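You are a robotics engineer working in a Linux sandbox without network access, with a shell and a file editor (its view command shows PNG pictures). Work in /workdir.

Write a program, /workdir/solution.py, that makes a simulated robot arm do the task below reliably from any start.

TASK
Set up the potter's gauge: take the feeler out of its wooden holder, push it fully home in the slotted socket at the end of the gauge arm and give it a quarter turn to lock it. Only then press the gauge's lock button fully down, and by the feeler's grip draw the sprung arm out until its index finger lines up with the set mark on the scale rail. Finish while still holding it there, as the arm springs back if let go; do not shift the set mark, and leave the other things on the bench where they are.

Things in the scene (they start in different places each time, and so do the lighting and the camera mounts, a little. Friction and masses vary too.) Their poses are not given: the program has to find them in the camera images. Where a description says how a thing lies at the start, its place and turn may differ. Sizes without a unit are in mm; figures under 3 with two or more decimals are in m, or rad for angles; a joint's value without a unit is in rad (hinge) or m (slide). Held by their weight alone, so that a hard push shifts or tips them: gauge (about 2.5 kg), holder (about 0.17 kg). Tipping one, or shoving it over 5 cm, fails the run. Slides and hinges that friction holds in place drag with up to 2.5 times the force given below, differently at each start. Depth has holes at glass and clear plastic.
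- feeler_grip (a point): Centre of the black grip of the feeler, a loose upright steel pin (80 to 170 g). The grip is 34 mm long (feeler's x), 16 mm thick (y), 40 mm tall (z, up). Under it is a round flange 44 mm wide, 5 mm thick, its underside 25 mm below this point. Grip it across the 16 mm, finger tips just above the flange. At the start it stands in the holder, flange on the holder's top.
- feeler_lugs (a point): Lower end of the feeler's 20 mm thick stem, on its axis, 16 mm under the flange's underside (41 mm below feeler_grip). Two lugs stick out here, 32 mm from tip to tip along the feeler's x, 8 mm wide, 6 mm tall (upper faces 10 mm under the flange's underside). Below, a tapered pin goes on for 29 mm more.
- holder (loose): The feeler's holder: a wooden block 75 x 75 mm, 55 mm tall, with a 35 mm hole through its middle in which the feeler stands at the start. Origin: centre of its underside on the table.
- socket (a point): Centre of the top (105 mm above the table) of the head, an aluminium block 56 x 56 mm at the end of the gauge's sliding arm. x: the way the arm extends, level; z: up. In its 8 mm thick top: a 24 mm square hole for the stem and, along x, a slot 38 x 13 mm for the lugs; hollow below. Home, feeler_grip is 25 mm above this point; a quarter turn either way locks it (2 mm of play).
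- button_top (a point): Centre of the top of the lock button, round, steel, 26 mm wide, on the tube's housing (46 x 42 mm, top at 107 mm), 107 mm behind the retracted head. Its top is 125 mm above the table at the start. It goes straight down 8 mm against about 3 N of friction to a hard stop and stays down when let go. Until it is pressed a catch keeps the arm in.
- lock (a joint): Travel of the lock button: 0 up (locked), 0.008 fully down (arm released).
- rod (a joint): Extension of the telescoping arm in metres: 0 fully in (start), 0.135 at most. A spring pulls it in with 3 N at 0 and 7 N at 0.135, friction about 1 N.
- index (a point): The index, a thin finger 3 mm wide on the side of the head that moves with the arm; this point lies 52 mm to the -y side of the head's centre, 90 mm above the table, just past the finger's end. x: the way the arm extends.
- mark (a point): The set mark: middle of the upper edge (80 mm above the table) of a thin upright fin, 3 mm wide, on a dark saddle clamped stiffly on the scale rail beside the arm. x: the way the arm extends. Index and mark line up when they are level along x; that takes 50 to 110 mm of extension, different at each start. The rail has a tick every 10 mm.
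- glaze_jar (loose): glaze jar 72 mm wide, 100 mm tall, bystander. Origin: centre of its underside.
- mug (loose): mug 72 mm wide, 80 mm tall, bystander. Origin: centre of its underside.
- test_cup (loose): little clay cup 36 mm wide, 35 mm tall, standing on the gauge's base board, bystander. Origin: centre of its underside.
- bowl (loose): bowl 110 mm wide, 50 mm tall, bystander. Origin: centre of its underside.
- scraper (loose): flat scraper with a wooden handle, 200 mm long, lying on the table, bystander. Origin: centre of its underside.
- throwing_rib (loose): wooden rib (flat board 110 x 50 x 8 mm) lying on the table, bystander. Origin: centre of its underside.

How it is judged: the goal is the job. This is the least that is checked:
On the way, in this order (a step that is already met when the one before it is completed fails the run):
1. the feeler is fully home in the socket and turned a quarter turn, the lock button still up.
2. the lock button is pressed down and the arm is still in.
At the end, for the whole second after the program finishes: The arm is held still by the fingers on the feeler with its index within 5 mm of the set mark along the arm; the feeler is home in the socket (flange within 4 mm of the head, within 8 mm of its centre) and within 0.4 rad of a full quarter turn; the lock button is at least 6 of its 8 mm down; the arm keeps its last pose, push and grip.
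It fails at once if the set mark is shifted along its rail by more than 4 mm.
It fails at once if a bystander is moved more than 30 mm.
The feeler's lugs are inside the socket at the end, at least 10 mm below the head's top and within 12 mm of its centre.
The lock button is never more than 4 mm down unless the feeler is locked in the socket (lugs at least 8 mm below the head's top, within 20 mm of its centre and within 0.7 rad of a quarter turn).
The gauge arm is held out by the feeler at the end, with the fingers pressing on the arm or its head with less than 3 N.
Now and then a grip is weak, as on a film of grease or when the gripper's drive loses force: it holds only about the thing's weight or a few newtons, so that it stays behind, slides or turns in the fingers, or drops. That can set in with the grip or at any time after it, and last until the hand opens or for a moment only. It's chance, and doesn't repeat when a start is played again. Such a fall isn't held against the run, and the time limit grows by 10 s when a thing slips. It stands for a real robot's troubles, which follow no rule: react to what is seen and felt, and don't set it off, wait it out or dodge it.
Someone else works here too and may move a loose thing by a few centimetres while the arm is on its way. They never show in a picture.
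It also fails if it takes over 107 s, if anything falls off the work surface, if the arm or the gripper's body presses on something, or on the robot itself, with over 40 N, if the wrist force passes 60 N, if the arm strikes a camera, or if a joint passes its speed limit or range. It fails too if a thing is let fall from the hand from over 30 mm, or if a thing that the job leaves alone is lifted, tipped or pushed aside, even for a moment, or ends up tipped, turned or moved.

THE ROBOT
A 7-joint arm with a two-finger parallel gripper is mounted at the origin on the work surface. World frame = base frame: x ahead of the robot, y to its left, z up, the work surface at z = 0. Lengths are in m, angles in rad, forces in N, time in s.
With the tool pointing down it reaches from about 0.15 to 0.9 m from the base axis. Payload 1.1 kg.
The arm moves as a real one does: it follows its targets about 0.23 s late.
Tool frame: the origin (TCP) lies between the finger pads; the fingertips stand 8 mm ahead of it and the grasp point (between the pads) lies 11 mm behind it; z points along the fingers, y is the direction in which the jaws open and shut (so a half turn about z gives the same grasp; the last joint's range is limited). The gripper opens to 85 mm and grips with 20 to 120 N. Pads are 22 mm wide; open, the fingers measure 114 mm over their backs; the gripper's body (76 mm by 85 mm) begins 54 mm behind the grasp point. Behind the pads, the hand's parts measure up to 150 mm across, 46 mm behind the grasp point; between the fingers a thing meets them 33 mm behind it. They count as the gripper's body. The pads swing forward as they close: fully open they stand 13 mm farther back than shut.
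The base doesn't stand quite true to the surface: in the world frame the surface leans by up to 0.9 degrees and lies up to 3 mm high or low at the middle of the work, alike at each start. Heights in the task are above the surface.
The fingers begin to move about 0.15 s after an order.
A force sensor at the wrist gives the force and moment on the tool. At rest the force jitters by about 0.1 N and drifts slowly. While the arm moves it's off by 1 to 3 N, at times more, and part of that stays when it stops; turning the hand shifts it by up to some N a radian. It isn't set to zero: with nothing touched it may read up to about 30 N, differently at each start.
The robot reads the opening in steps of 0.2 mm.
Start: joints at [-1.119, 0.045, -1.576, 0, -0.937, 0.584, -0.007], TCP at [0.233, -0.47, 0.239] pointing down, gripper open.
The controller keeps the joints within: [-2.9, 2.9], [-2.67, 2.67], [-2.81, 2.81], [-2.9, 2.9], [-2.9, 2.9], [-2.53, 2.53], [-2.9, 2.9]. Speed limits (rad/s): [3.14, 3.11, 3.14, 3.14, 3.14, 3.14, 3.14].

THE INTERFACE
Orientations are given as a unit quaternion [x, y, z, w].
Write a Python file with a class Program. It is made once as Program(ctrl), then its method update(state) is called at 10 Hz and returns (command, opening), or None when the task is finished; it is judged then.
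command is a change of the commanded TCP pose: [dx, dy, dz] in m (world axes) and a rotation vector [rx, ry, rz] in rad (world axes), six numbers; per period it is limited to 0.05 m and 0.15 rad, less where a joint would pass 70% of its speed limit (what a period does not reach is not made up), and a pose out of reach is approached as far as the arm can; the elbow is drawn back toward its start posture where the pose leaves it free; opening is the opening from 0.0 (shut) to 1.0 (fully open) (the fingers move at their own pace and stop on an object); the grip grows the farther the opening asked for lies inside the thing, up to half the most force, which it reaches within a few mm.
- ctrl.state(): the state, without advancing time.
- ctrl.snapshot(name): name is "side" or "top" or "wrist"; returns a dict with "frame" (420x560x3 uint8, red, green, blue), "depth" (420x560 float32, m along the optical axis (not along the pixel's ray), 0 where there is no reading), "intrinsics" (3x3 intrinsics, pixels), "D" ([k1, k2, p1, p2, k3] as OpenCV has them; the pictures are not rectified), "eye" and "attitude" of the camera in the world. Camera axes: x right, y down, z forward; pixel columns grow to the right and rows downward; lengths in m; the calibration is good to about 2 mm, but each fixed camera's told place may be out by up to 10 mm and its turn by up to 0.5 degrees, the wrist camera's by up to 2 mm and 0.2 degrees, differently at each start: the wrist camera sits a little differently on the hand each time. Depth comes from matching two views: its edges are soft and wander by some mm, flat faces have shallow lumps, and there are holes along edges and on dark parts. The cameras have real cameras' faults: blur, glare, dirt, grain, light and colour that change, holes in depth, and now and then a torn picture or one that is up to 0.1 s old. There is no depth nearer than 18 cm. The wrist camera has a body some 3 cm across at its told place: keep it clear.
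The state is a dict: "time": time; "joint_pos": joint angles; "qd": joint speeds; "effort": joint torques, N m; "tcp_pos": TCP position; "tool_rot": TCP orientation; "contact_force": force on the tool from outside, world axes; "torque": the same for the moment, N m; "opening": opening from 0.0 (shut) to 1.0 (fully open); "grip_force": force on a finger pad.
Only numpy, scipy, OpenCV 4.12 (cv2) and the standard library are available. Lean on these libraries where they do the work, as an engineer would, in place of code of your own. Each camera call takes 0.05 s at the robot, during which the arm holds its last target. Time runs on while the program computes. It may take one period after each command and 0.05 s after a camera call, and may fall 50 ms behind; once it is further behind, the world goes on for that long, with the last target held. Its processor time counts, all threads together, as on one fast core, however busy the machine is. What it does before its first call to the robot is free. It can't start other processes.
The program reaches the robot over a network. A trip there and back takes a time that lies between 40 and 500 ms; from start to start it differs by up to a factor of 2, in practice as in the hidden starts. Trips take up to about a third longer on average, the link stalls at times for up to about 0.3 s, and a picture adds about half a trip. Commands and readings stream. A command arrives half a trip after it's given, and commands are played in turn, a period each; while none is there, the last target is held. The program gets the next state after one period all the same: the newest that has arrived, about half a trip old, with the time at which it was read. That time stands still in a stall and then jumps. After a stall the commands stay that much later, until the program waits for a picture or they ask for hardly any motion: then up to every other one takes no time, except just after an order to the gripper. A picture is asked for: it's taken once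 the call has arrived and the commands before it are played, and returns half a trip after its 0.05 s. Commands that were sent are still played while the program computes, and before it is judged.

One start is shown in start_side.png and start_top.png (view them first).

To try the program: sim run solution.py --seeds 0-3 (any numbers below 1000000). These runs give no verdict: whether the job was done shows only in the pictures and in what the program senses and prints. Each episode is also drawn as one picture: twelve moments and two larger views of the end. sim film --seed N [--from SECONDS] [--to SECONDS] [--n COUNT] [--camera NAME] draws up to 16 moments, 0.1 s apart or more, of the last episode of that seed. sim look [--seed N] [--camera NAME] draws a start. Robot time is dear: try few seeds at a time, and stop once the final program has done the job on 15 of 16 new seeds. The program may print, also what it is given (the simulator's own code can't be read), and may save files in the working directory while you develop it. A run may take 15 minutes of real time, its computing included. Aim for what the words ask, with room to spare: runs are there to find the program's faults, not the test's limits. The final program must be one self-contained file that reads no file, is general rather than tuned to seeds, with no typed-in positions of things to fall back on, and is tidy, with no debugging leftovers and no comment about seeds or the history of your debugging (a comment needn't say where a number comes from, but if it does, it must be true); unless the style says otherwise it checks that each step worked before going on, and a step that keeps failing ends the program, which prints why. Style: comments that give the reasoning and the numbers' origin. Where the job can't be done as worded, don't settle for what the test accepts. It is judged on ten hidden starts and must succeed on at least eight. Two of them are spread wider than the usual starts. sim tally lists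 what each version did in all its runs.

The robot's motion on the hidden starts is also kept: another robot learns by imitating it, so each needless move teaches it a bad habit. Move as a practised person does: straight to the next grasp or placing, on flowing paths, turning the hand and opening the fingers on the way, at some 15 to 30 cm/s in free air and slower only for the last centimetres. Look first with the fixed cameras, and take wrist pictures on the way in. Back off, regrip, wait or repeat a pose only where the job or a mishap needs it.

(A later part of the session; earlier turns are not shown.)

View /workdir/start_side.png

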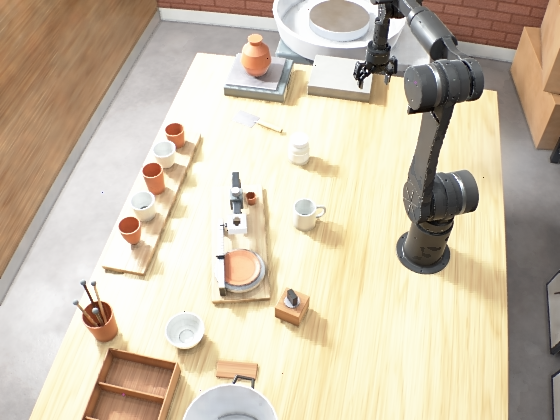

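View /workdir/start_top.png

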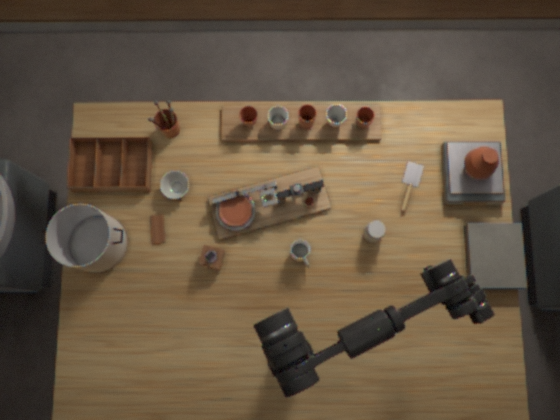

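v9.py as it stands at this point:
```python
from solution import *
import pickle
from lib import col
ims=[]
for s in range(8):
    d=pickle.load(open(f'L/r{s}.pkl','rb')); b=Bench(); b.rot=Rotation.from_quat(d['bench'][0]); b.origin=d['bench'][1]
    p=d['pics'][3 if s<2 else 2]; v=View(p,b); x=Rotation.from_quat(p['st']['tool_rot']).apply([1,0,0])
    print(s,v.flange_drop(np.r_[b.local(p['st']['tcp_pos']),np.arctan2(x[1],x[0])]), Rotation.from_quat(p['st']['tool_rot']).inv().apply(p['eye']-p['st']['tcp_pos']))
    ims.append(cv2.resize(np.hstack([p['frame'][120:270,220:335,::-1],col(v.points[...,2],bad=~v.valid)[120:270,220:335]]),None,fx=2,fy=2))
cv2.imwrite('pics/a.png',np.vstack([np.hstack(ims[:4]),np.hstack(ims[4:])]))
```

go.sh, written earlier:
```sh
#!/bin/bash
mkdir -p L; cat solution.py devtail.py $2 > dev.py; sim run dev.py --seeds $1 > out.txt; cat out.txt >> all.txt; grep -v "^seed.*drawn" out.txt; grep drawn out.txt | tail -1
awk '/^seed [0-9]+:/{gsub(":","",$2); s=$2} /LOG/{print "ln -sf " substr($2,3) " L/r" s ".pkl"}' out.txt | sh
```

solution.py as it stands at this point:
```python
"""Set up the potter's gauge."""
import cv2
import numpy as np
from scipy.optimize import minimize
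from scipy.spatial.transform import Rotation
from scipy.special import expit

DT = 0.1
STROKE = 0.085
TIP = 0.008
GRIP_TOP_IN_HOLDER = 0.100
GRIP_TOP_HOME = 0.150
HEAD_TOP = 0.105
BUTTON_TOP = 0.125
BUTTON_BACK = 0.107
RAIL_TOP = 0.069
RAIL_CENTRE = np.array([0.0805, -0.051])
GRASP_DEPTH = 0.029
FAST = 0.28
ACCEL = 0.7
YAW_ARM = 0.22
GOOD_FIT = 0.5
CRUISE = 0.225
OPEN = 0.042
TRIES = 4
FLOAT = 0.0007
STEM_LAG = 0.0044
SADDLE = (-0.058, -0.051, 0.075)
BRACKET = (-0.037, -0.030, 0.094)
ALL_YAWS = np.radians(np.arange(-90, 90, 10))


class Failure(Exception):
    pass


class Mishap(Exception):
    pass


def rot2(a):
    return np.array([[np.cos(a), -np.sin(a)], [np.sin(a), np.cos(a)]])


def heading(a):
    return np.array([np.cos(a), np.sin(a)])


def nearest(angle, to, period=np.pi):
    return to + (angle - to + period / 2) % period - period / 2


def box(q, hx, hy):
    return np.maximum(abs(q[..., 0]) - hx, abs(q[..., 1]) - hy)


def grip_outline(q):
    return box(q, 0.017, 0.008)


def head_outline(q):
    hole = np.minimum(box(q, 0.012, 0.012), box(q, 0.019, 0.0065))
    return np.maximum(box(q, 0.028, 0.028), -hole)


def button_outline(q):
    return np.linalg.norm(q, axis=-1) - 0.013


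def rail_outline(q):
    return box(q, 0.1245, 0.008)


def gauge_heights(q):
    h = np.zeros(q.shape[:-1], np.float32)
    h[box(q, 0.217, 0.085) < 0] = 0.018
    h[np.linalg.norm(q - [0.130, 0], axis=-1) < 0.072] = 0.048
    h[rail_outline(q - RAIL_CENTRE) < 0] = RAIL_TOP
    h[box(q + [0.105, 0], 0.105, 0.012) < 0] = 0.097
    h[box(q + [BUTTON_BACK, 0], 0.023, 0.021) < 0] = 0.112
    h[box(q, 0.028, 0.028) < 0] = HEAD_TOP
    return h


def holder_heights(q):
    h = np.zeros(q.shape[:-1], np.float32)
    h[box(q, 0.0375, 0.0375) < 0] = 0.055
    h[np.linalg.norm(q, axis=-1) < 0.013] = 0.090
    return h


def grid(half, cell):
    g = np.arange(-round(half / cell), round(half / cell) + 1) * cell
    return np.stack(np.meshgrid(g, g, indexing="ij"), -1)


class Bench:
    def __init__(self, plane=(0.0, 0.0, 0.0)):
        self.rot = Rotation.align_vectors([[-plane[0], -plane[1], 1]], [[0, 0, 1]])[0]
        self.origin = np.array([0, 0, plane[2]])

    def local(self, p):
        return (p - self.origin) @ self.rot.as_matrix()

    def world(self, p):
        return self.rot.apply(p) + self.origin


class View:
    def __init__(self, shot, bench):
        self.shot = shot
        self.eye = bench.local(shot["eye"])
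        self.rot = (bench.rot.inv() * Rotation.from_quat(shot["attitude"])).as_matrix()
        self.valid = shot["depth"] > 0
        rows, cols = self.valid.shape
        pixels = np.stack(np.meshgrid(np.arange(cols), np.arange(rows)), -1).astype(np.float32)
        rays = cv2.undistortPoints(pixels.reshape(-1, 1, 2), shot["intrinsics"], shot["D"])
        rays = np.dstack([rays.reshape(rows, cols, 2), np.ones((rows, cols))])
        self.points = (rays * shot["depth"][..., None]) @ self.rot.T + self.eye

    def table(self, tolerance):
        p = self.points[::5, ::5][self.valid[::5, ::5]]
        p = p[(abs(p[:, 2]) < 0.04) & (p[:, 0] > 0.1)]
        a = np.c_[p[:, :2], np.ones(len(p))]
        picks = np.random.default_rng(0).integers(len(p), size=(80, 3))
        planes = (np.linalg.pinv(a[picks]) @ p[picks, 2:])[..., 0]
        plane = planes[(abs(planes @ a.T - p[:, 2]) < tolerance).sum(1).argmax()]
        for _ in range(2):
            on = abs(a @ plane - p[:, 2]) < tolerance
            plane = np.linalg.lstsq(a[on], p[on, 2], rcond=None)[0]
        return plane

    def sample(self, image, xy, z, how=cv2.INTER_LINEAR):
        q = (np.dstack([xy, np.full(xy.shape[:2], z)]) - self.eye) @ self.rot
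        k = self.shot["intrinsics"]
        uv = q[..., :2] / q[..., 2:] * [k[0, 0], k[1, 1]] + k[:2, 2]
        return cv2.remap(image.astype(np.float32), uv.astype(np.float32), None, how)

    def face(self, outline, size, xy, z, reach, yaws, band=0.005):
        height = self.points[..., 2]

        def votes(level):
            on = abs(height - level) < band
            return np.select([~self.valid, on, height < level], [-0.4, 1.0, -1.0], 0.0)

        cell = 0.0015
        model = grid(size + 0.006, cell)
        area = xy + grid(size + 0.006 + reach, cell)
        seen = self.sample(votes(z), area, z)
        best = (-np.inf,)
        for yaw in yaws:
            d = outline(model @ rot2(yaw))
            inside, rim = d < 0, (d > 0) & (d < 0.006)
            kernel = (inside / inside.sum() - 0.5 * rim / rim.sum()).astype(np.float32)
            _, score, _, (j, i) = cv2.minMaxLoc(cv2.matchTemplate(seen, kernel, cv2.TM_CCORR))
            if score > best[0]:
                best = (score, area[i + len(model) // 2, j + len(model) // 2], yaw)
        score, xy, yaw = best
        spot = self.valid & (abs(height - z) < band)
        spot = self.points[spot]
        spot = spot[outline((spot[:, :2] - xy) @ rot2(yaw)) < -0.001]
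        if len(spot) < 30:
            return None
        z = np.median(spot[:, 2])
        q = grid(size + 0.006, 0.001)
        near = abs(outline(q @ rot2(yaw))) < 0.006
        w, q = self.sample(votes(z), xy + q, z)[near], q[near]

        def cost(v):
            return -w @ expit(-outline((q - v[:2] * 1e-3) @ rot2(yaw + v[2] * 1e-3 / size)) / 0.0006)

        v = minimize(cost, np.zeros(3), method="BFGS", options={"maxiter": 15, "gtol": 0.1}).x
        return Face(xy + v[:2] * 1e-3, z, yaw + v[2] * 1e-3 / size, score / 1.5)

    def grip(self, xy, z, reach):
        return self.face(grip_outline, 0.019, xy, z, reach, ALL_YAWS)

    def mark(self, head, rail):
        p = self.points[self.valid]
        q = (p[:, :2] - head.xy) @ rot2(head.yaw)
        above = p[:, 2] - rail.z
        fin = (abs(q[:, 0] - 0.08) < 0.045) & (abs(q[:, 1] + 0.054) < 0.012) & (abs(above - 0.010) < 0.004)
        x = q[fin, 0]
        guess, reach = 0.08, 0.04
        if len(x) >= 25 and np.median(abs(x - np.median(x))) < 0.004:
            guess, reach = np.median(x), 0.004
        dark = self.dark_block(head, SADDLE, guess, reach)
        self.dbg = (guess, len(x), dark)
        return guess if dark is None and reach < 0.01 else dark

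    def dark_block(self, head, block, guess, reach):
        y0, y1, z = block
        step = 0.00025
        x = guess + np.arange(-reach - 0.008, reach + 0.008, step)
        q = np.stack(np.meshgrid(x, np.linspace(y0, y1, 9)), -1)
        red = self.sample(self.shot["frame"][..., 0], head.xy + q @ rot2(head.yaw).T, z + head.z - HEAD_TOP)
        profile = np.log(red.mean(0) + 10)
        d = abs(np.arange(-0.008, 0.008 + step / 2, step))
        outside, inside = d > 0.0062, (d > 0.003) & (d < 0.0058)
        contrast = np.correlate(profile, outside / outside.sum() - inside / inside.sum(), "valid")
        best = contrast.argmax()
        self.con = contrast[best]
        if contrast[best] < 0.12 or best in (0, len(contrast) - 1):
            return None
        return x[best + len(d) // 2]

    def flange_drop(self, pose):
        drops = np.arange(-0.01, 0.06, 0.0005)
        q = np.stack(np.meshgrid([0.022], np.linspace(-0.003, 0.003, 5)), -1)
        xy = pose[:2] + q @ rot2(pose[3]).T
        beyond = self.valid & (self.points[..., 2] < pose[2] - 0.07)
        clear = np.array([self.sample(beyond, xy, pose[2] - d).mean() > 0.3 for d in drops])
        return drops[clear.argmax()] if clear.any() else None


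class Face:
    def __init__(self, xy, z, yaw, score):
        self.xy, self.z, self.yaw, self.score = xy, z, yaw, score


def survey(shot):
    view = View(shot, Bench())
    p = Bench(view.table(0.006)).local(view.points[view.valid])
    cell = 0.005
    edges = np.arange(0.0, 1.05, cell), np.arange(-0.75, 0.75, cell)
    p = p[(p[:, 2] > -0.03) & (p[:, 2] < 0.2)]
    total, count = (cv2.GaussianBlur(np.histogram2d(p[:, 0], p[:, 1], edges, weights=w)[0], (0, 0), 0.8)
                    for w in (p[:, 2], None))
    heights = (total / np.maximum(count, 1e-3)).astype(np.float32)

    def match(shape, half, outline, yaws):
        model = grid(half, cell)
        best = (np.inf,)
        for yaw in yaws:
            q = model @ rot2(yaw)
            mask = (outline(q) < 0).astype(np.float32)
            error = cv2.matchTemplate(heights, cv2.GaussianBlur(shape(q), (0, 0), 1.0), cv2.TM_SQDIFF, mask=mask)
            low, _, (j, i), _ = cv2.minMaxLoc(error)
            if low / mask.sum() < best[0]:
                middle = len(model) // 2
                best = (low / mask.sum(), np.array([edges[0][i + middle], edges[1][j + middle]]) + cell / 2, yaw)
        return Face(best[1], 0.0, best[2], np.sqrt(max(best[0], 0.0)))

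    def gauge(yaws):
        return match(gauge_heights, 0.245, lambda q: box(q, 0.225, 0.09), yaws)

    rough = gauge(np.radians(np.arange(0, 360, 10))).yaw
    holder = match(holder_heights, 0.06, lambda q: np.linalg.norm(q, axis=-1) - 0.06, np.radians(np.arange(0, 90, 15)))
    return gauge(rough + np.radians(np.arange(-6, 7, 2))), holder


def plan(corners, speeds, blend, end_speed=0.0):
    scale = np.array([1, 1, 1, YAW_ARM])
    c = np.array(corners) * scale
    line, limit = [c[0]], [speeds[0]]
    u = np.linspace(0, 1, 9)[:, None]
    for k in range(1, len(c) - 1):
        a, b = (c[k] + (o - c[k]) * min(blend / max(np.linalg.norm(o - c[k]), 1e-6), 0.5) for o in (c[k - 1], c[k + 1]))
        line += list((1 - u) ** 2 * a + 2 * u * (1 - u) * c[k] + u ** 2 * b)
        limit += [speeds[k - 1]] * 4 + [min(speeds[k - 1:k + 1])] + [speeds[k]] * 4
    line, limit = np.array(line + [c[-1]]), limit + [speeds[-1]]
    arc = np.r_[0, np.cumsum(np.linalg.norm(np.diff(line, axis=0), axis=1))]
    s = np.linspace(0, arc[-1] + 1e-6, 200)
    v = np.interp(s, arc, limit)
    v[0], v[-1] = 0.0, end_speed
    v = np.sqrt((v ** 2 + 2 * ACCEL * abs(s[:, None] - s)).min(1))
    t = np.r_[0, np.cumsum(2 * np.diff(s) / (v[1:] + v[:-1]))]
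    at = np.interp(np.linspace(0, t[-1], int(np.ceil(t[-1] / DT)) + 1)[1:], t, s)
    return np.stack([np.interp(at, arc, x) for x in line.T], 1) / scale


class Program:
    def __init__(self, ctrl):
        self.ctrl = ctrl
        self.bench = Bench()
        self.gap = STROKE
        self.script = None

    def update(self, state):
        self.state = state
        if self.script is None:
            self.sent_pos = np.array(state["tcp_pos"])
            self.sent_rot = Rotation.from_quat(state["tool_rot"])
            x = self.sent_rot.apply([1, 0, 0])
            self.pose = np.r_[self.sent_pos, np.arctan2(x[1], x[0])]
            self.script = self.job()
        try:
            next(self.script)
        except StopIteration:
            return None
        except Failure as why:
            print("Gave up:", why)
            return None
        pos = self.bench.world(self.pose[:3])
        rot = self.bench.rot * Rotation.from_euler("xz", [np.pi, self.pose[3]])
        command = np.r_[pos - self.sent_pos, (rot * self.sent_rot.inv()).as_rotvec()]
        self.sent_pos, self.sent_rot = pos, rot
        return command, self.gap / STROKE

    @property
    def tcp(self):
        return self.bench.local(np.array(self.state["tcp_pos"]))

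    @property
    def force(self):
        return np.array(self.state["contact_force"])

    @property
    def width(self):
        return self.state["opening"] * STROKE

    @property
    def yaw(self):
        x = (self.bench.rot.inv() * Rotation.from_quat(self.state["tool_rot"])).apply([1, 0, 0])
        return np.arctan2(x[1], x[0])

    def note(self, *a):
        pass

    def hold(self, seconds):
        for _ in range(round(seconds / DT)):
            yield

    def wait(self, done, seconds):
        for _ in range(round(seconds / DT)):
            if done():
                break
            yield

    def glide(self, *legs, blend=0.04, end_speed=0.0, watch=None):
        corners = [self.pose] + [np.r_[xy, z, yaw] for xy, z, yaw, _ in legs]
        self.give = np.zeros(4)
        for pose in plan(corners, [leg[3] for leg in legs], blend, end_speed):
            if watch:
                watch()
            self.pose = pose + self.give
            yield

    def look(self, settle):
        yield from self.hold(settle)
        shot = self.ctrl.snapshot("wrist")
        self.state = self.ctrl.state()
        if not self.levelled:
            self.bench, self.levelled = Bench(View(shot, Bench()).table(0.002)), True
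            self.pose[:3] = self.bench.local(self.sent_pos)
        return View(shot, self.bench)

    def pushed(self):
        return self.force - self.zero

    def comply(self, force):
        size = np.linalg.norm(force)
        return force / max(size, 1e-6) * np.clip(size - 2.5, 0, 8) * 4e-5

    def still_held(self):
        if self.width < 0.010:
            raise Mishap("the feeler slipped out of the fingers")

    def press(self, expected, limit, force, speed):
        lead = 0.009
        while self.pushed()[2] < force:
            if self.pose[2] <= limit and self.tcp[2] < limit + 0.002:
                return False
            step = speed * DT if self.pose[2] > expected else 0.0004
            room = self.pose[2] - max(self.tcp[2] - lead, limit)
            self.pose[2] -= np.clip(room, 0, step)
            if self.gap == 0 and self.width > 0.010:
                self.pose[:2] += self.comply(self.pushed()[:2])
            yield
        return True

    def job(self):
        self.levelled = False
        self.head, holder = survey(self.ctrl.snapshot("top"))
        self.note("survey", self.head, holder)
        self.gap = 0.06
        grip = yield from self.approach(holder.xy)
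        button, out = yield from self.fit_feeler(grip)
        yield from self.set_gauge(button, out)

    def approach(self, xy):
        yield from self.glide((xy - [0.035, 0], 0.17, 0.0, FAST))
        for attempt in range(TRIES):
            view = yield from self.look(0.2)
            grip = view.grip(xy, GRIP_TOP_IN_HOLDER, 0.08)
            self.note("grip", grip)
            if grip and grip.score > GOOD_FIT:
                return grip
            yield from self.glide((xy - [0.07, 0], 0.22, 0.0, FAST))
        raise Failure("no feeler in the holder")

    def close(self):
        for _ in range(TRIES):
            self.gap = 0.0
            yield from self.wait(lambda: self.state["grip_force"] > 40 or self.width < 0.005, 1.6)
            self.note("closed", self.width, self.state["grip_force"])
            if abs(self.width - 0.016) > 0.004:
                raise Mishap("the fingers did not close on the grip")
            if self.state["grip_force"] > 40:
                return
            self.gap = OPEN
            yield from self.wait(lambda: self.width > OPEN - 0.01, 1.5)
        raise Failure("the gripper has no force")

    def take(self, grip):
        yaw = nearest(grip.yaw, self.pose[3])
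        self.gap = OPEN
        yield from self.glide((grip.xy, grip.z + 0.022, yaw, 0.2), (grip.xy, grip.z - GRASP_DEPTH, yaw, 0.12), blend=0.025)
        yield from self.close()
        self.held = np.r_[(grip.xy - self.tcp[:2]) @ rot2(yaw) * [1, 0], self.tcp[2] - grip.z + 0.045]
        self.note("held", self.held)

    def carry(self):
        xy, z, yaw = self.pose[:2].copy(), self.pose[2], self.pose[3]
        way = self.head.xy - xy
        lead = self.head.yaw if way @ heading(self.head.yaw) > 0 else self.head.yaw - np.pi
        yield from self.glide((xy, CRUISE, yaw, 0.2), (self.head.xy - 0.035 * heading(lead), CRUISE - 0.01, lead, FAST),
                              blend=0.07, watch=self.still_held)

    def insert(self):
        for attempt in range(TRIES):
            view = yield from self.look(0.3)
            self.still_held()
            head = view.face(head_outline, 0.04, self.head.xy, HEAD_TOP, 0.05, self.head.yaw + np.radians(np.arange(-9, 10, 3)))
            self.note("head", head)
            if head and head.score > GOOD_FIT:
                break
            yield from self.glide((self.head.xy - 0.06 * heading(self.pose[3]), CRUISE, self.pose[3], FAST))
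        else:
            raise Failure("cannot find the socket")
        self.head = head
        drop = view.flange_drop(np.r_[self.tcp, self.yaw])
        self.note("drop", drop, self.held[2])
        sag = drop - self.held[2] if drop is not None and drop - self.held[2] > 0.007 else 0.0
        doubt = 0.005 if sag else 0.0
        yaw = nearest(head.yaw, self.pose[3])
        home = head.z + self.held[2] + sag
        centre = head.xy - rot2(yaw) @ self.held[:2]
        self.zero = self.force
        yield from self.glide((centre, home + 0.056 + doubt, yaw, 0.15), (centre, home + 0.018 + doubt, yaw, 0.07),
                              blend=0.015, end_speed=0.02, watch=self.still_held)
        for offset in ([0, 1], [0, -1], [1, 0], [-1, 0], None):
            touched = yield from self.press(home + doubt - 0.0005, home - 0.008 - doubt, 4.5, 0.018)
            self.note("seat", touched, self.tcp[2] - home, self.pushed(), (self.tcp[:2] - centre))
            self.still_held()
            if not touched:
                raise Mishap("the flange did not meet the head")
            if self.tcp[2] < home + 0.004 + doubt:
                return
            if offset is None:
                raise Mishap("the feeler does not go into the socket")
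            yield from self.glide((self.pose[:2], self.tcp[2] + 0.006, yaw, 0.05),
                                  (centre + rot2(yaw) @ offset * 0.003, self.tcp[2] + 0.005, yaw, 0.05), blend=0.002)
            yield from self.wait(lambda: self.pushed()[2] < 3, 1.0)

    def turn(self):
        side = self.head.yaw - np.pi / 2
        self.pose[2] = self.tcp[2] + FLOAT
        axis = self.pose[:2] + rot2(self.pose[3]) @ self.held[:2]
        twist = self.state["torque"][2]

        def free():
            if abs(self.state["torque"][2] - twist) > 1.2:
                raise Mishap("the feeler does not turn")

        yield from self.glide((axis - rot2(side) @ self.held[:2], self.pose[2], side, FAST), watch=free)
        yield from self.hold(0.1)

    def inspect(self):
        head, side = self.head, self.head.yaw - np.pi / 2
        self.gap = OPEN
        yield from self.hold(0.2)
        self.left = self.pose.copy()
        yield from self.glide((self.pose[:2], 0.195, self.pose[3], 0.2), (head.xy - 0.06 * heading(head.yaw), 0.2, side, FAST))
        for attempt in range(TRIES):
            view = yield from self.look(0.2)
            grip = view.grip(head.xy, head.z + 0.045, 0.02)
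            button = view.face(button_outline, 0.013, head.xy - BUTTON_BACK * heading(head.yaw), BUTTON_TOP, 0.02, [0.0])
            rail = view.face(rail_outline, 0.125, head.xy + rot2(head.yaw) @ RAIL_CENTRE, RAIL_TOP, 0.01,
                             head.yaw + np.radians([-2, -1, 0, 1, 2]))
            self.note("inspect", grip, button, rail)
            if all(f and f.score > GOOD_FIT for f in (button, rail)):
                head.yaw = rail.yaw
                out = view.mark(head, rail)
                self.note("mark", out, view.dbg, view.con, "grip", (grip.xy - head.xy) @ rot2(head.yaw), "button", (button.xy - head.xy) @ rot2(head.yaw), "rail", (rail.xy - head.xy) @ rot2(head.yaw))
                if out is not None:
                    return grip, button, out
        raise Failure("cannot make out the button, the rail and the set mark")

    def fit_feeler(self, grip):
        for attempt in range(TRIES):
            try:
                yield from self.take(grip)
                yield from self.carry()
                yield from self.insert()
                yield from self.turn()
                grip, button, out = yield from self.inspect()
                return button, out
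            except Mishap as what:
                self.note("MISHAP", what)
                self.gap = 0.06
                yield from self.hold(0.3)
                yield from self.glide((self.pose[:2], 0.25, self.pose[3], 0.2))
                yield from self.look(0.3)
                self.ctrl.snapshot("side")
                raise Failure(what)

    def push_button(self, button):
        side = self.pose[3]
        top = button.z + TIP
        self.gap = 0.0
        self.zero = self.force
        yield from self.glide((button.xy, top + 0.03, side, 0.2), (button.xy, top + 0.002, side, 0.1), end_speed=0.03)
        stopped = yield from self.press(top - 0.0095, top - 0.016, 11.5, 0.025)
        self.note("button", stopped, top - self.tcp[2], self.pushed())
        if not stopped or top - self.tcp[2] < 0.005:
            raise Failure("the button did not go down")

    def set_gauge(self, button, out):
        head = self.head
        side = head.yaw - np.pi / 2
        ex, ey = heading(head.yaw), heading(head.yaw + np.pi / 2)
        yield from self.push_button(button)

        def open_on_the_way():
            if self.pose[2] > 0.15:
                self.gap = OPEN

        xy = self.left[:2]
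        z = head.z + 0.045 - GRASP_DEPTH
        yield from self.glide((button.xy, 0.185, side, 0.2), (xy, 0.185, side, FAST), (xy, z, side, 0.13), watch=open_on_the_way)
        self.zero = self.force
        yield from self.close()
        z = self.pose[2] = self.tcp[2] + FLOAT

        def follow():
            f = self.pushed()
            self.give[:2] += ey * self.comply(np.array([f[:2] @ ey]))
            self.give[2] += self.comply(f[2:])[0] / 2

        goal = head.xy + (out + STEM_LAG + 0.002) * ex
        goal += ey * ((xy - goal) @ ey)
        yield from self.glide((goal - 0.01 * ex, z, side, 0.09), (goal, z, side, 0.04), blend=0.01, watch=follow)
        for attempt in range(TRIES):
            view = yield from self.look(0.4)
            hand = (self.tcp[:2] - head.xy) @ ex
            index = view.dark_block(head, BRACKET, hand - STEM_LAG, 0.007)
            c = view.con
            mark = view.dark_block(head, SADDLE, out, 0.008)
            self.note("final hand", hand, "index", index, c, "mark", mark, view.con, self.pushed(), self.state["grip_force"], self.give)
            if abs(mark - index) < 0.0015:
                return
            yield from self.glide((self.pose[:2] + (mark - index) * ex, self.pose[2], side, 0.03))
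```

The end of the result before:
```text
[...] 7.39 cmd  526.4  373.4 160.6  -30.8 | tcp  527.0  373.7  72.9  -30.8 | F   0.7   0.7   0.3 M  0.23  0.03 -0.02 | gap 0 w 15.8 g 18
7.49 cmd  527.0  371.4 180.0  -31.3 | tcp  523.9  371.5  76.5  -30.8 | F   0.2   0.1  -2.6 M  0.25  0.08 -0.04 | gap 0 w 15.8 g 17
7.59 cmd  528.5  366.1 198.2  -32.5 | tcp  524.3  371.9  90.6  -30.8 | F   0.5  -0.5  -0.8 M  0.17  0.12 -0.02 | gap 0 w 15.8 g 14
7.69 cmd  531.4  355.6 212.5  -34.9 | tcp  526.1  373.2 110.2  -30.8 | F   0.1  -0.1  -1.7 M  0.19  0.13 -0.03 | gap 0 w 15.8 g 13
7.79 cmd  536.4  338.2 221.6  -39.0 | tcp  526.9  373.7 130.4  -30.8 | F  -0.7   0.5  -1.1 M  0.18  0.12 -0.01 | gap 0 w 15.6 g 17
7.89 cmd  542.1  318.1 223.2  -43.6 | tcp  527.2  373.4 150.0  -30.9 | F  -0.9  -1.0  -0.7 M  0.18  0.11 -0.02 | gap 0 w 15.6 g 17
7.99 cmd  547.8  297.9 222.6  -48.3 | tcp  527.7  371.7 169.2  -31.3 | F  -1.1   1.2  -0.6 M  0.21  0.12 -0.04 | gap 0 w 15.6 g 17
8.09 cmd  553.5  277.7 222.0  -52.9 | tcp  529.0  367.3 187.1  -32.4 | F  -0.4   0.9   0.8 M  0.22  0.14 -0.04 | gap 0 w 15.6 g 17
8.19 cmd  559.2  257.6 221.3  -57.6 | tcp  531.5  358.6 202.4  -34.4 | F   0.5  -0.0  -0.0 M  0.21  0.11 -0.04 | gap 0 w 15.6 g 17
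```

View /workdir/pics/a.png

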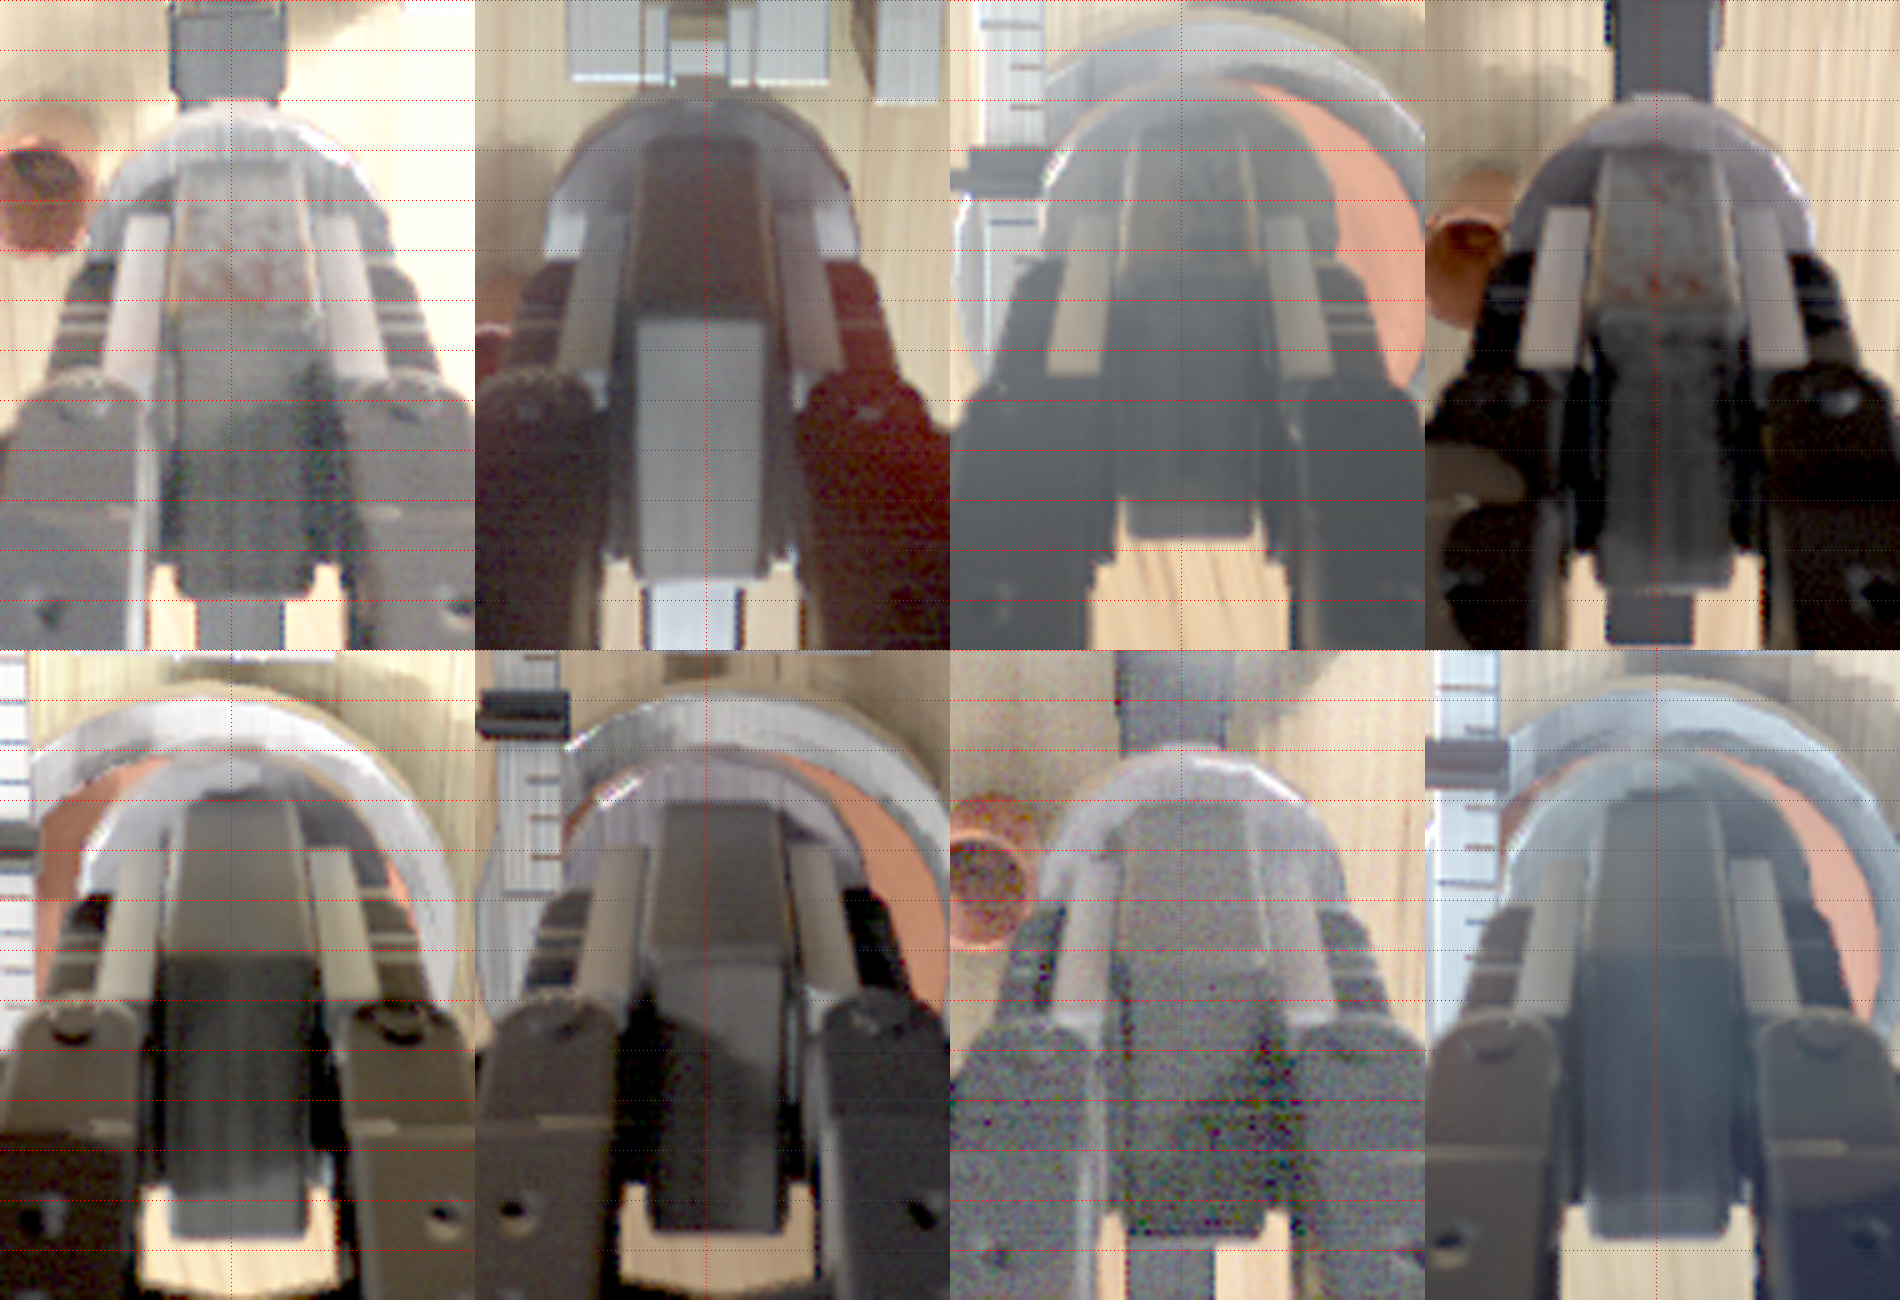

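```bash
cd /workdir; python3 - <<'E'
s=open('solution.py').read()
head=s[:s.index('class Program:')]
head=head.replace("scale = np.array([1, 1, 1, YAW_ARM])","scale = np.array([1, 1, 1, YAW_ARM, 0.35])")
head=head.replace("def plan(corners, speeds, blend, end_speed=0.0):","def plan(corners, speeds, blend, end_speed, accel):").replace("2 * ACCEL *","2 * accel *")
head=head.replace("GRASP_DEPTH = 0.029","GRASP_DEPTH = 0.030\nCAMERA = np.array([0.0758, 0.0, -0.1337])\nFIRM = 45")
a=head.index("    def flange_drop"); b=head.index("class Face:")
head=head[:a]+'''    def flange_drop(self):
        yaw = np.arctan2(-self.rot[0, 0], self.rot[1, 0])
        tcp = self.eye - attitude(yaw, 0).apply(CAMERA)
        drops = np.arange(0.0, 0.06, 0.0005)
        q = np.stack(np.meshgrid([0.022], np.linspace(-0.003, 0.003, 5)), -1)
        xy = tcp[:2] + q @ rot2(yaw).T
        beyond = self.valid & (self.points[..., 2] < tcp[2] - 0.07)
        clear = np.array([self.sample(beyond, xy, tcp[2] - d).mean() > 0.3 for d in drops])
        return drops[clear.argmax()] if clear.any() else None


'''+head[b:]
head=head.replace("def box(q",'''def at(xy, z, yaw, pitch=0.0):
    return np.r_[xy, z, yaw, pitch]


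def attitude(yaw, pitch):
    return Rotation.from_euler("xyz", [np.pi, pitch, yaw])


def box(q''',1)
body='''class Program:
    def __init__(self, ctrl):
        self.ctrl = ctrl
        self.bench, self.levelled = Bench(), False
        self.gap = STROKE
        self.script = None

    def update(self, state):
        self.state = state
        if self.script is None:
            self.sent_pos = np.array(state["tcp_pos"])
            self.sent_rot = Rotation.from_quat(state["tool_rot"])
            x = self.sent_rot.apply([1, 0, 0])
            self.pose = np.r_[self.sent_pos, np.arctan2(x[1], x[0]), 0.0]
            self.script = self.job()
        try:
            next(self.script)
        except StopIteration:
            return None
        except Failure as why:
            print("Gave up:", why)
            return None
        pos = self.bench.world(self.pose[:3])
        rot = self.bench.rot * attitude(*self.pose[3:])
        command = np.r_[pos - self.sent_pos, (rot * self.sent_rot.inv()).as_rotvec()]
        self.sent_pos, self.sent_rot = pos, rot
        return command, self.gap / STROKE

    @property
    def tcp(self):
        return self.bench.local(np.array(self.state["tcp_pos"]))

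    @property
    def width(self):
        return self.state["opening"] * STROKE

    @property
    def holding(self):
        return self.gap == 0 and self.width > 0.010

    @property
    def firm(self):
        return self.state["grip_force"] > FIRM

    @property
    def force(self):
        return np.array(self.state["contact_force"]) - self.zero

    def tare(self):
        self.zero = np.array(self.state["contact_force"])

    def note(self, *a):
        pass

    def hold(self, seconds):
        for _ in range(round(seconds / DT)):
            yield

    def wait(self, done, seconds):
        for _ in range(round(seconds / DT)):
            if done():
                break
            yield

    def glide(self, *legs, blend=0.04, end_speed=0.0, accel=ACCEL, watch=None):
        poses, speeds = zip(*legs)
        self.give = np.zeros(5)
        for pose in plan([self.pose, *poses], speeds, blend, end_speed, accel):
            if watch:
                watch()
            self.pose = pose + self.give
            yield

    def raised(self, z):
        return np.r_[self.pose[:2], z, self.pose[3:]]

    def look(self, settle):
        yield from self.hold(settle)
        shot = self.ctrl.snapshot("wrist")
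        self.state = self.ctrl.state()
        if not self.levelled:
            self.bench, self.levelled = Bench(View(shot, Bench()).table(0.002)), True
            self.pose[:3] = self.bench.local(self.sent_pos)
        return View(shot, self.bench)

    def comply(self, force):
        size = np.linalg.norm(force)
        return force / max(size, 1e-6) * np.clip(size - 2.5, 0, 8) * 4e-5

    def check_held(self):
        if not self.holding:
            raise Mishap("the feeler slipped out of the fingers")
        self.shaky |= not self.firm

    def press(self, expected, limit, force, speed):
        while self.force[2] < force:
            if self.pose[2] <= limit + 1e-6 and self.tcp[2] < limit + 0.003:
                return False
            step = np.clip(self.pose[2] - expected, 0.0004, speed * DT)
            room = self.pose[2] - max(self.tcp[2] - 0.010, limit)
            self.pose[2] -= np.clip(room, 0, step)
            if self.holding:
                self.pose[:2] += self.comply(self.force[:2])
            yield
        return True

    def job(self):
        self.head, self.holder = survey(self.ctrl.snapshot("top"))
        self.note("survey", self.head, self.holder)
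        self.gap = 0.06
        yield from self.glide((at(self.holder.xy - [0.035, 0], 0.17, 0.0), FAST))
        grip = yield from self.find_in_holder()
        if grip is None:
            raise Failure("no feeler in the holder")
        yield from self.fit_feeler(grip)
        yield from self.set_gauge()

    def find_in_holder(self):
        for attempt in range(2):
            if attempt:
                yield from self.glide((at(self.holder.xy - 0.07 * heading(self.pose[3]), 0.22, self.pose[3]), FAST))
            view = yield from self.look(0.2)
            grip = view.grip(self.holder.xy, GRIP_TOP_IN_HOLDER, 0.08)
            self.note("grip", grip)
            if grip and grip.score > GOOD_FIT:
                self.holder = grip
                return grip

    def close(self, width=0.016):
        for _ in range(TRIES):
            opened, self.gap = self.gap, 0.0
            yield from self.wait(lambda: self.firm or self.width < 0.005, 1.4)
            self.note("closed", self.width, self.state["grip_force"])
            if abs(self.width - width) > 0.004:
                raise Mishap("the fingers did not close on the grip")
            if self.firm:
                self.shaky = False
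                return
            yield from self.open(opened)
        raise Failure("the gripper has no force")

    def open(self, gap):
        self.gap = gap
        yield from self.wait(lambda: self.width > gap - 0.01, 1.5)

    def take(self, grip):
        yaw = nearest(grip.yaw, self.pose[3])
        self.gap = OPEN
        yield from self.glide((at(grip.xy, grip.z + 0.022, yaw), 0.2), (at(grip.xy, grip.z - GRASP_DEPTH, yaw), 0.12), blend=0.025)
        self.tare()
        yield from self.close()
        self.held = np.r_[(grip.xy - self.tcp[:2]) @ rot2(yaw) * [1, 0], self.tcp[2] - grip.z + 0.045]
        self.note("held", self.held)

    def carry(self):
        start = self.pose.copy()
        ends = [at(self.head.xy - 0.035 * heading(yaw), CRUISE - 0.01, yaw) for yaw in (self.head.yaw, self.head.yaw - np.pi)]
        end = min(ends, key=lambda e: np.linalg.norm(e[:2] - start[:2]) + 0.03 * abs(e[3] - start[3]))

        def watch():
            self.check_held()
            if self.shaky and np.linalg.norm(self.pose[:2] - start[:2]) < 0.02:
                raise Mishap("the grip is weak")

        yield from self.glide((self.raised(start[2] + 0.012), 0.07), (self.raised(CRUISE), 0.2), (end, FAST),
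                              blend=0.07, accel=0.5, watch=watch)

    def find_head(self):
        for attempt in range(TRIES):
            view = yield from self.look(0.3)
            head = view.face(head_outline, 0.04, self.head.xy, HEAD_TOP, 0.05, self.head.yaw + np.radians(np.arange(-9, 10, 3)))
            self.note("head", head)
            if head and head.score > GOOD_FIT:
                self.head = head
                return view
            yield from self.glide((at(self.head.xy - 0.06 * heading(self.pose[3]), CRUISE, self.pose[3]), FAST))
        raise Failure("cannot find the socket")

    def insert(self):
        view = yield from self.find_head()
        self.check_held()
        drop = view.flange_drop()
        self.note("drop", drop, self.held[2], self.shaky)
        sag = 0.0 if drop is None else drop + 0.0065 - self.held[2]
        sag = sag if sag > 0.004 else 0.0
        yaw = nearest(self.head.yaw, self.pose[3])
        home = at(self.head.xy - rot2(yaw) @ self.held[:2], self.head.z + self.held[2] + sag, yaw)
        yield from self.seat(home, sag, self.shaky or sag > 0)

    def seat(self, home, sag, careful):
        up = np.array([0, 0, 1, 0, 0])
        doubt = 0.004 if careful else 0.0
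        self.tare()
        yield from self.glide((home + up * (0.056 + doubt), 0.15), (home + up * (0.052 if careful else 0.019), 0.07),
                              blend=0.015, end_speed=0.02, watch=self.check_held)
        for offset in ([0, 1], [0, -1], [1, 0], [-1, 0], None):
            touched = yield from self.press(home[2] + doubt, home[2] - sag - 0.010, 4.5, 0.018)
            self.note("seat", touched, self.tcp[2] - home[2], self.force, (self.tcp[:2] - home[:2]))
            self.check_held()
            if not touched:
                raise Mishap("the flange did not meet the head")
            if self.tcp[2] < home[2] + 0.004 + doubt:
                return
            if offset is None:
                raise Mishap("the feeler does not go into the socket")
            clear = self.raised(self.tcp[2] + 0.005)
            aside = np.r_[home[:2] + rot2(home[3]) @ offset * 0.003, clear[2:]]
            yield from self.glide((clear, 0.05), (aside, 0.05), blend=0.002)
            yield from self.wait(lambda: self.force[2] < 3, 1.0)

    def turn(self):
        side = self.head.yaw - np.pi / 2
        self.pose[2] = self.tcp[2] + FLOAT
        axis = self.pose[:2] + rot2(self.pose[3]) @ self.held[:2]
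        yield from self.glide((at(axis - rot2(side) @ self.held[:2], self.pose[2], side), FAST))
        yield from self.hold(0.1)

    def inspect(self):
        head, side = self.head, self.head.yaw - np.pi / 2
        self.gap = OPEN
        yield from self.hold(0.2)
        yield from self.glide((self.raised(max(self.pose[2], 0.195)), 0.2), (at(head.xy - 0.06 * heading(head.yaw), 0.2, side), FAST))
        for attempt in range(TRIES):
            view = yield from self.look(0.2)
            grip = view.grip(head.xy, head.z + 0.045, 0.02)
            button = view.face(button_outline, 0.013, head.xy - BUTTON_BACK * heading(head.yaw), BUTTON_TOP, 0.02, [0.0])
            rail = view.face(rail_outline, 0.125, head.xy + rot2(head.yaw) @ RAIL_CENTRE, RAIL_TOP, 0.01,
                             head.yaw + np.radians([-2, -1, 0, 1, 2]))
            self.note("inspect", grip, button, rail)
            if all(f and f.score > GOOD_FIT for f in (button, rail)):
                head.yaw = rail.yaw
                self.button, self.mark = button, view.mark(head, rail)
                self.note("mark", self.mark, view.dbg, view.con, "grip", grip and (grip.xy - head.xy) @ rot2(head.yaw), "button", (button.xy - head.xy) @ rot2(head.yaw), "rail", (rail.xy - head.xy) @ rot2(head.yaw))
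                if self.mark is not None:
                    return grip if grip and grip.score > GOOD_FIT else None
        raise Failure("cannot make out the button, the rail and the set mark")

    def fit_feeler(self, grip):
        for attempt in range(TRIES + 2):
            try:
                in_socket = np.linalg.norm(grip.xy - self.head.xy) < 0.02
                yield from self.take(grip)
                if not in_socket:
                    yield from self.carry()
                    yield from self.insert()
                yield from self.turn()
                grip = yield from self.inspect()
                if grip is None:
                    raise Mishap("the feeler is not home in the socket")
                if abs(nearest(grip.yaw - self.head.yaw + np.pi / 2, 0)) < 0.25:
                    self.grip = grip
                    return
            except Mishap as what:
                print("Recovering:", what)
                grip = yield from self.recover()
        raise Failure("the feeler could not be locked in the socket")

    def recover(self):
        def over(place):
            return np.linalg.norm(self.pose[:2] - place.xy) < 0.04

        yield from self.hold(0.2)
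        if self.holding and not (over(self.head) and self.tcp[2] < self.head.z + self.held[2] + 0.025):
            yield from self.put_back()
        yield from self.open(0.06)
        grip = None
        if over(self.holder):
            yield from self.glide((self.raised(max(self.pose[2], 0.16)), 0.2), (at(self.holder.xy - 0.035 * heading(self.pose[3]), 0.17, self.pose[3]), FAST))
            grip = yield from self.find_in_holder()
        elif over(self.head):
            grip = yield from self.inspect()
        if grip:
            return grip
        yield from self.glide((self.raised(0.3), 0.2))
        yield from self.look(0.3)
        self.ctrl.snapshot("side")
        raise Failure("lost")

    def put_back(self):
        yaw = self.pose[3]
        home = self.holder.z - 0.045 + self.held[2]
        if np.linalg.norm(self.pose[:2] - self.holder.xy) > 0.04:
            yield from self.glide((self.raised(CRUISE), 0.1), (at(self.holder.xy, CRUISE, yaw), FAST), watch=None)
        xy = self.holder.xy - rot2(yaw) @ self.held[:2]
        yield from self.glide((at(xy, min(self.pose[2], home + 0.04), yaw), 0.1))
        yield from self.press(home, home - 0.002, 4.5, 0.025)

    def push_button(self):
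        side, xy = self.pose[3], self.button.xy
        top = self.button.z + TIP
        self.gap = 0.0
        self.tare()
        yield from self.glide((at(xy, top + 0.03, side), 0.2), (at(xy, top + 0.002, side), 0.1), end_speed=0.03)
        stopped = yield from self.press(top - 0.0095, top - 0.016, 11.5, 0.025)
        self.note("button", stopped, top - self.tcp[2], self.force)
        if not stopped or top - self.tcp[2] < 0.005:
            raise Failure("the button did not go down")

    def set_gauge(self):
        yield from self.push_button()
        side = self.pose[3]

        def open_on_the_way():
            if self.pose[2] > 0.15:
                self.gap = OPEN

        start = at(self.grip.xy, self.grip.z - GRASP_DEPTH, side)
        yield from self.glide((self.raised(0.185), 0.2), (at(self.grip.xy, 0.185, side), FAST), (start, 0.13), watch=open_on_the_way)
        for attempt in range(TRIES):
            try:
                self.tare()
                yield from self.close()
                yield from self.draw()
                return
            except Mishap as what:
                print("Recovering:", what)
                yield from self.glide((np.r_[start[:2], self.pose[2:]], 0.08))
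                yield from self.open(OPEN)
        raise Failure("the arm could not be drawn out to the mark")

    def draw(self):
        head = self.head
        ex, ey = heading(head.yaw), heading(head.yaw + np.pi / 2)
        self.pose[2] = self.tcp[2] + FLOAT

        def watch():
            if self.width > 0.017 or self.state["grip_force"] < 20:
                raise Mishap("the grip gives way")
            self.give[:2] += ey * self.comply(self.force[:2] @ ey)
            self.give[2] += self.comply(self.force[2]) / 2

        along = np.r_[ex, 0, 0, 0]
        goal = self.pose + along * (self.mark + STEM_LAG + 0.002 - (self.pose[:2] - head.xy) @ ex)
        yield from self.glide((goal - 0.01 * along, 0.09), (goal, 0.04), blend=0.01, watch=watch)
        for attempt in range(TRIES):
            view = yield from self.look(0.4)
            watch()
            hand = (self.tcp[:2] - head.xy) @ ex
            index = view.dark_block(head, BRACKET, hand - STEM_LAG, 0.007)
            c = view.con
            mark = view.dark_block(head, SADDLE, self.mark, 0.008)
            self.note("final hand", hand, "index", index, c, "mark", mark, view.con, self.force, self.state["grip_force"], self.give)
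            if abs(mark - index) < 0.0015:
                return
            yield from self.glide((self.pose + (mark - index) * along, 0.03))
'''
open('solution.py','w').write(head+body)
E
sed -i 's/^    p=d\[.pics.\]\[3 if s<2 else 2\]; v=View(p,b).*/    p=d["pics"][3 if s<2 else 2]; v=View(p,b)/; s/v.flange_drop(.*/v.flange_drop())/' v9.py; python3 v9.py; ./go.sh 2-5
```

```text
0 0.0
1 0.0
2 0.0
3 0.0
4 0.0
5 0.0
6 0.0
7 0.0
seed 2: stopped at 24.35 s: the program stopped with an error, or used up its computing time (24.35 s, 0.47 s of it while the program computed)
  peaks (forces smoothed over 0.04 s; joint_speed as a share of its limit): {'wrist_N': 18.88, 'joint_speed': 0.37}
  printed:
    Traceback (most recent call last):
      File "/workdir/dev.py", line 649, in update
        r=super().update(st)
      File "/workdir/dev.py", line 300, in update
        next(self.script)
        ~~~~^^^^^^^^^^^^^
      File "/workdir/dev.py", line 399, in job
        yield from self.set_gauge()
      File "/workdir/dev.py", line 596, in set_gauge
        yield from self.draw()
      File "/workdir/dev.py", line 626, in draw
        if abs(mark - index) < 0.0015:
               ~~~~~^~~~~~~
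    TypeError: unsupported operand type(s) for -: 'float' and 'NoneType'
    0.0 survey [607.5 22.5 z0.0 yaw76.0 s0.010] [537.5 382.5 z0.0 yaw75.0 s0.008]
    5.0 grip [526.3 373.7 z100.1 yaw-30.1 s0.819]
    6.9 closed 0.0153 58.5888
    6.9 held [-0.0005 -0.      0.0175]
    10.7 head [595.8 20.9 z105.5 yaw75.3 s0.825]
    10.7 drop 0.0000 0.0175 False
    14.2 seat True 0.0001 [-1.7177 -0.198   7.4114] [ 0.0005 -0.0005]
    17.7 inspect [597.1 18.1 z150.8 yaw-15.5 s0.726] [569.5 -84.3 z125.7 yaw0.0 s0.866] [666.4 82.9 z69.6 yaw75.2 s0.811]
    17.7 mark 0.0824 (np.float64(0.08339976538580929), 118, np.float64(0.0823997653858093)) 0.4836 grip [-0.0023 -0.002 ] button [-0.1083 -0.0015] rail [ 0.0781 -0.0524]
    20.1 button True 0.0064 [-2.555   0.9137 13.1916]
    22.1 closed 0.0153 58.4552
    24.2 final hand 0.0858 index None 0.0875 mark 0.0836 0.4704 [-2.3691 -6.6402  3.5266] 58.6728 [0.     0.     0.0008 0.     0.    ]
seed 3: ran (23.52 s, 0.4 s of it while the program computed)
  peaks (forces smoothed over 0.04 s; joint_speed as a share of its limit): {'wrist_N': 17.43, 'joint_speed': 0.37}
  printed:
    0.0 survey [662.5 -62.5 z0.0 yaw94.0 s0.011] [522.5 -317.5 z0.0 yaw15.0 s0.008]
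    2.9 grip [525.8 -300.0 z100.1 yaw2.1 s0.799]
    4.5 closed 0.0153 60.8182
    4.5 held [-0.0005  0.      0.0175]
    8.2 head [663.4 -50.9 z104.1 yaw92.4 s0.788]
    8.2 drop 0.0000 0.0175 False
    11.5 seat True 0.0003 [-1.299   0.6747  6.7177] [ 0.0005 -0.0004]
    14.9 inspect [665.6 -51.9 z149.3 yaw2.8 s0.748] [669.1 -157.2 z124.3 yaw0.0 s0.872] [712.8 30.9 z68.4 yaw92.3 s0.826]
    14.9 mark 0.0538 (np.float64(0.05478548039383428), 88, np.float64(0.053785480393834295)) 0.7329 grip [-0.0011 -0.0022] button [-0.1065 -0.0014] rail [ 0.0798 -0.0526]
    17.4 button True 0.0074 [-2.28    0.845  12.6257]
    19.4 closed 0.0153 59.3080
    21.2 final hand 0.0580 index 0.0528 0.5810 mark 0.0550 0.9336 [-1.3375 -5.7311  4.725 ] 59.4655 [-0.0003 -0.      0.0009  0.      0.    ]
    22.1 final hand 0.0602 index 0.0553 0.5745 mark 0.0550 0.9912 [-1.3678 -5.7676  5.588 ] 59.4832 [0.     0.     0.0001 0.     0.    ]
    LOG L/16980818_16766.pkl
seed 4: ran (26.28 s, 0.37 s of it while the program computed)
  peaks (forces smoothed over 0.04 s; joint_speed as a share of its limit): {'wrist_N': 22.88, 'joint_speed': 0.37}
  printed:
    0.0 survey [622.5 -37.5 z0.0 yaw76.0 s0.012] [522.5 412.5 z0.0 yaw75.0 s0.008]
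    4.9 grip [527.5 407.5 z100.2 yaw-5.6 s0.777]
    6.7 closed 0.0153 60.2846
    6.7 held [-0.0005 -0.      0.0174]
    10.9 head [627.6 -37.1 z106.9 yaw75.1 s0.819]
    10.9 drop 0.0000 0.0174 False
    14.2 seat True 0.0002 [-1.3249  0.1506  7.1547] [ 0.0005 -0.0006]
    17.6 inspect [629.6 -39.6 z152.1 yaw-17.8 s0.700] [602.1 -139.9 z127.2 yaw0.0 s0.914] [700.0 27.0 z71.1 yaw74.9 s0.822]
    17.6 mark 0.0833 (np.float64(0.08650896326899835), 106, np.float64(0.08325896326899836)) 0.6638 grip [-0.0019 -0.0025] button [-0.1059 -0.0022] rail [ 0.0808 -0.0532]
    19.8 button True 0.0050 [-2.2574  1.8147 12.613 ]
    21.8 closed 0.0153 59.1861
    23.8 final hand 0.0870 index 0.0806 0.2533 mark 0.0865 0.8989 [-1.083  -7.1498  2.3923] 58.8602 [0.     0.     0.0006 0.     0.    ]
    24.9 final hand 0.0929 index 0.0865 0.3078 mark 0.0865 0.8875 [-1.1837 -7.3989  2.3627] 58.8656 [0. 0. 0. 0. 0.]
    LOG L/15741856_16767.pkl
seed 5: ran (26.62 s, 0.43 s of it while the program computed)
  peaks (forces smoothed over 0.04 s; joint_speed as a share of its limit): {'wrist_N': 20.2, 'joint_speed': 0.37}
  printed:
    0.0 survey [572.5 -17.5 z0.0 yaw82.0 s0.011] [467.5 352.5 z0.0 yaw0.0 s0.009]
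    4.8 grip [464.5 348.0 z99.9 yaw-36.7 s0.763]
    7.1 closed 0.0153 60.3603
    7.1 held [-0.0005 -0.      0.0172]
    10.7 head [565.0 -15.6 z105.8 yaw81.9 s0.820]
    10.7 drop 0.0000 0.0172 False
    14.3 seat True 0.0002 [-1.346  -0.0949  5.4779] [ 0.0004 -0.0005]
    17.8 inspect [567.5 -18.8 z150.9 yaw-10.2 s0.627] [554.4 -120.4 z126.0 yaw0.0 s0.893] [631.3 56.5 z70.0 yaw81.8 s0.820]
    17.8 mark 0.0524 (np.float64(0.05385952604009936), 78, np.float64(0.05235952604009937)) 0.8955 grip [-0.0028 -0.0029] button [-0.1052 -0.0044] rail [ 0.0808 -0.0553]
    20.2 button True 0.0063 [-2.3851  0.9906 13.272 ]
    22.3 closed 0.0153 60.0032
    24.2 final hand 0.0574 index 0.0517 1.0108 mark 0.0544 1.3097 [ 2.3745 -5.9239 -1.7927] 58.5505 [ 0.0001 -0.      0.001   0.      0.    ]
    25.2 final hand 0.0600 index 0.0546 0.9591 mark 0.0544 1.3171 [ 2.4562 -5.897  -1.6242] 58.5544 [ 0. -0.  0.  0.  0.]
    LOG L/14590132_16769.pkl
4 run
seed 5 drawn, picture: /workdir/pics/film_35_5.png
```

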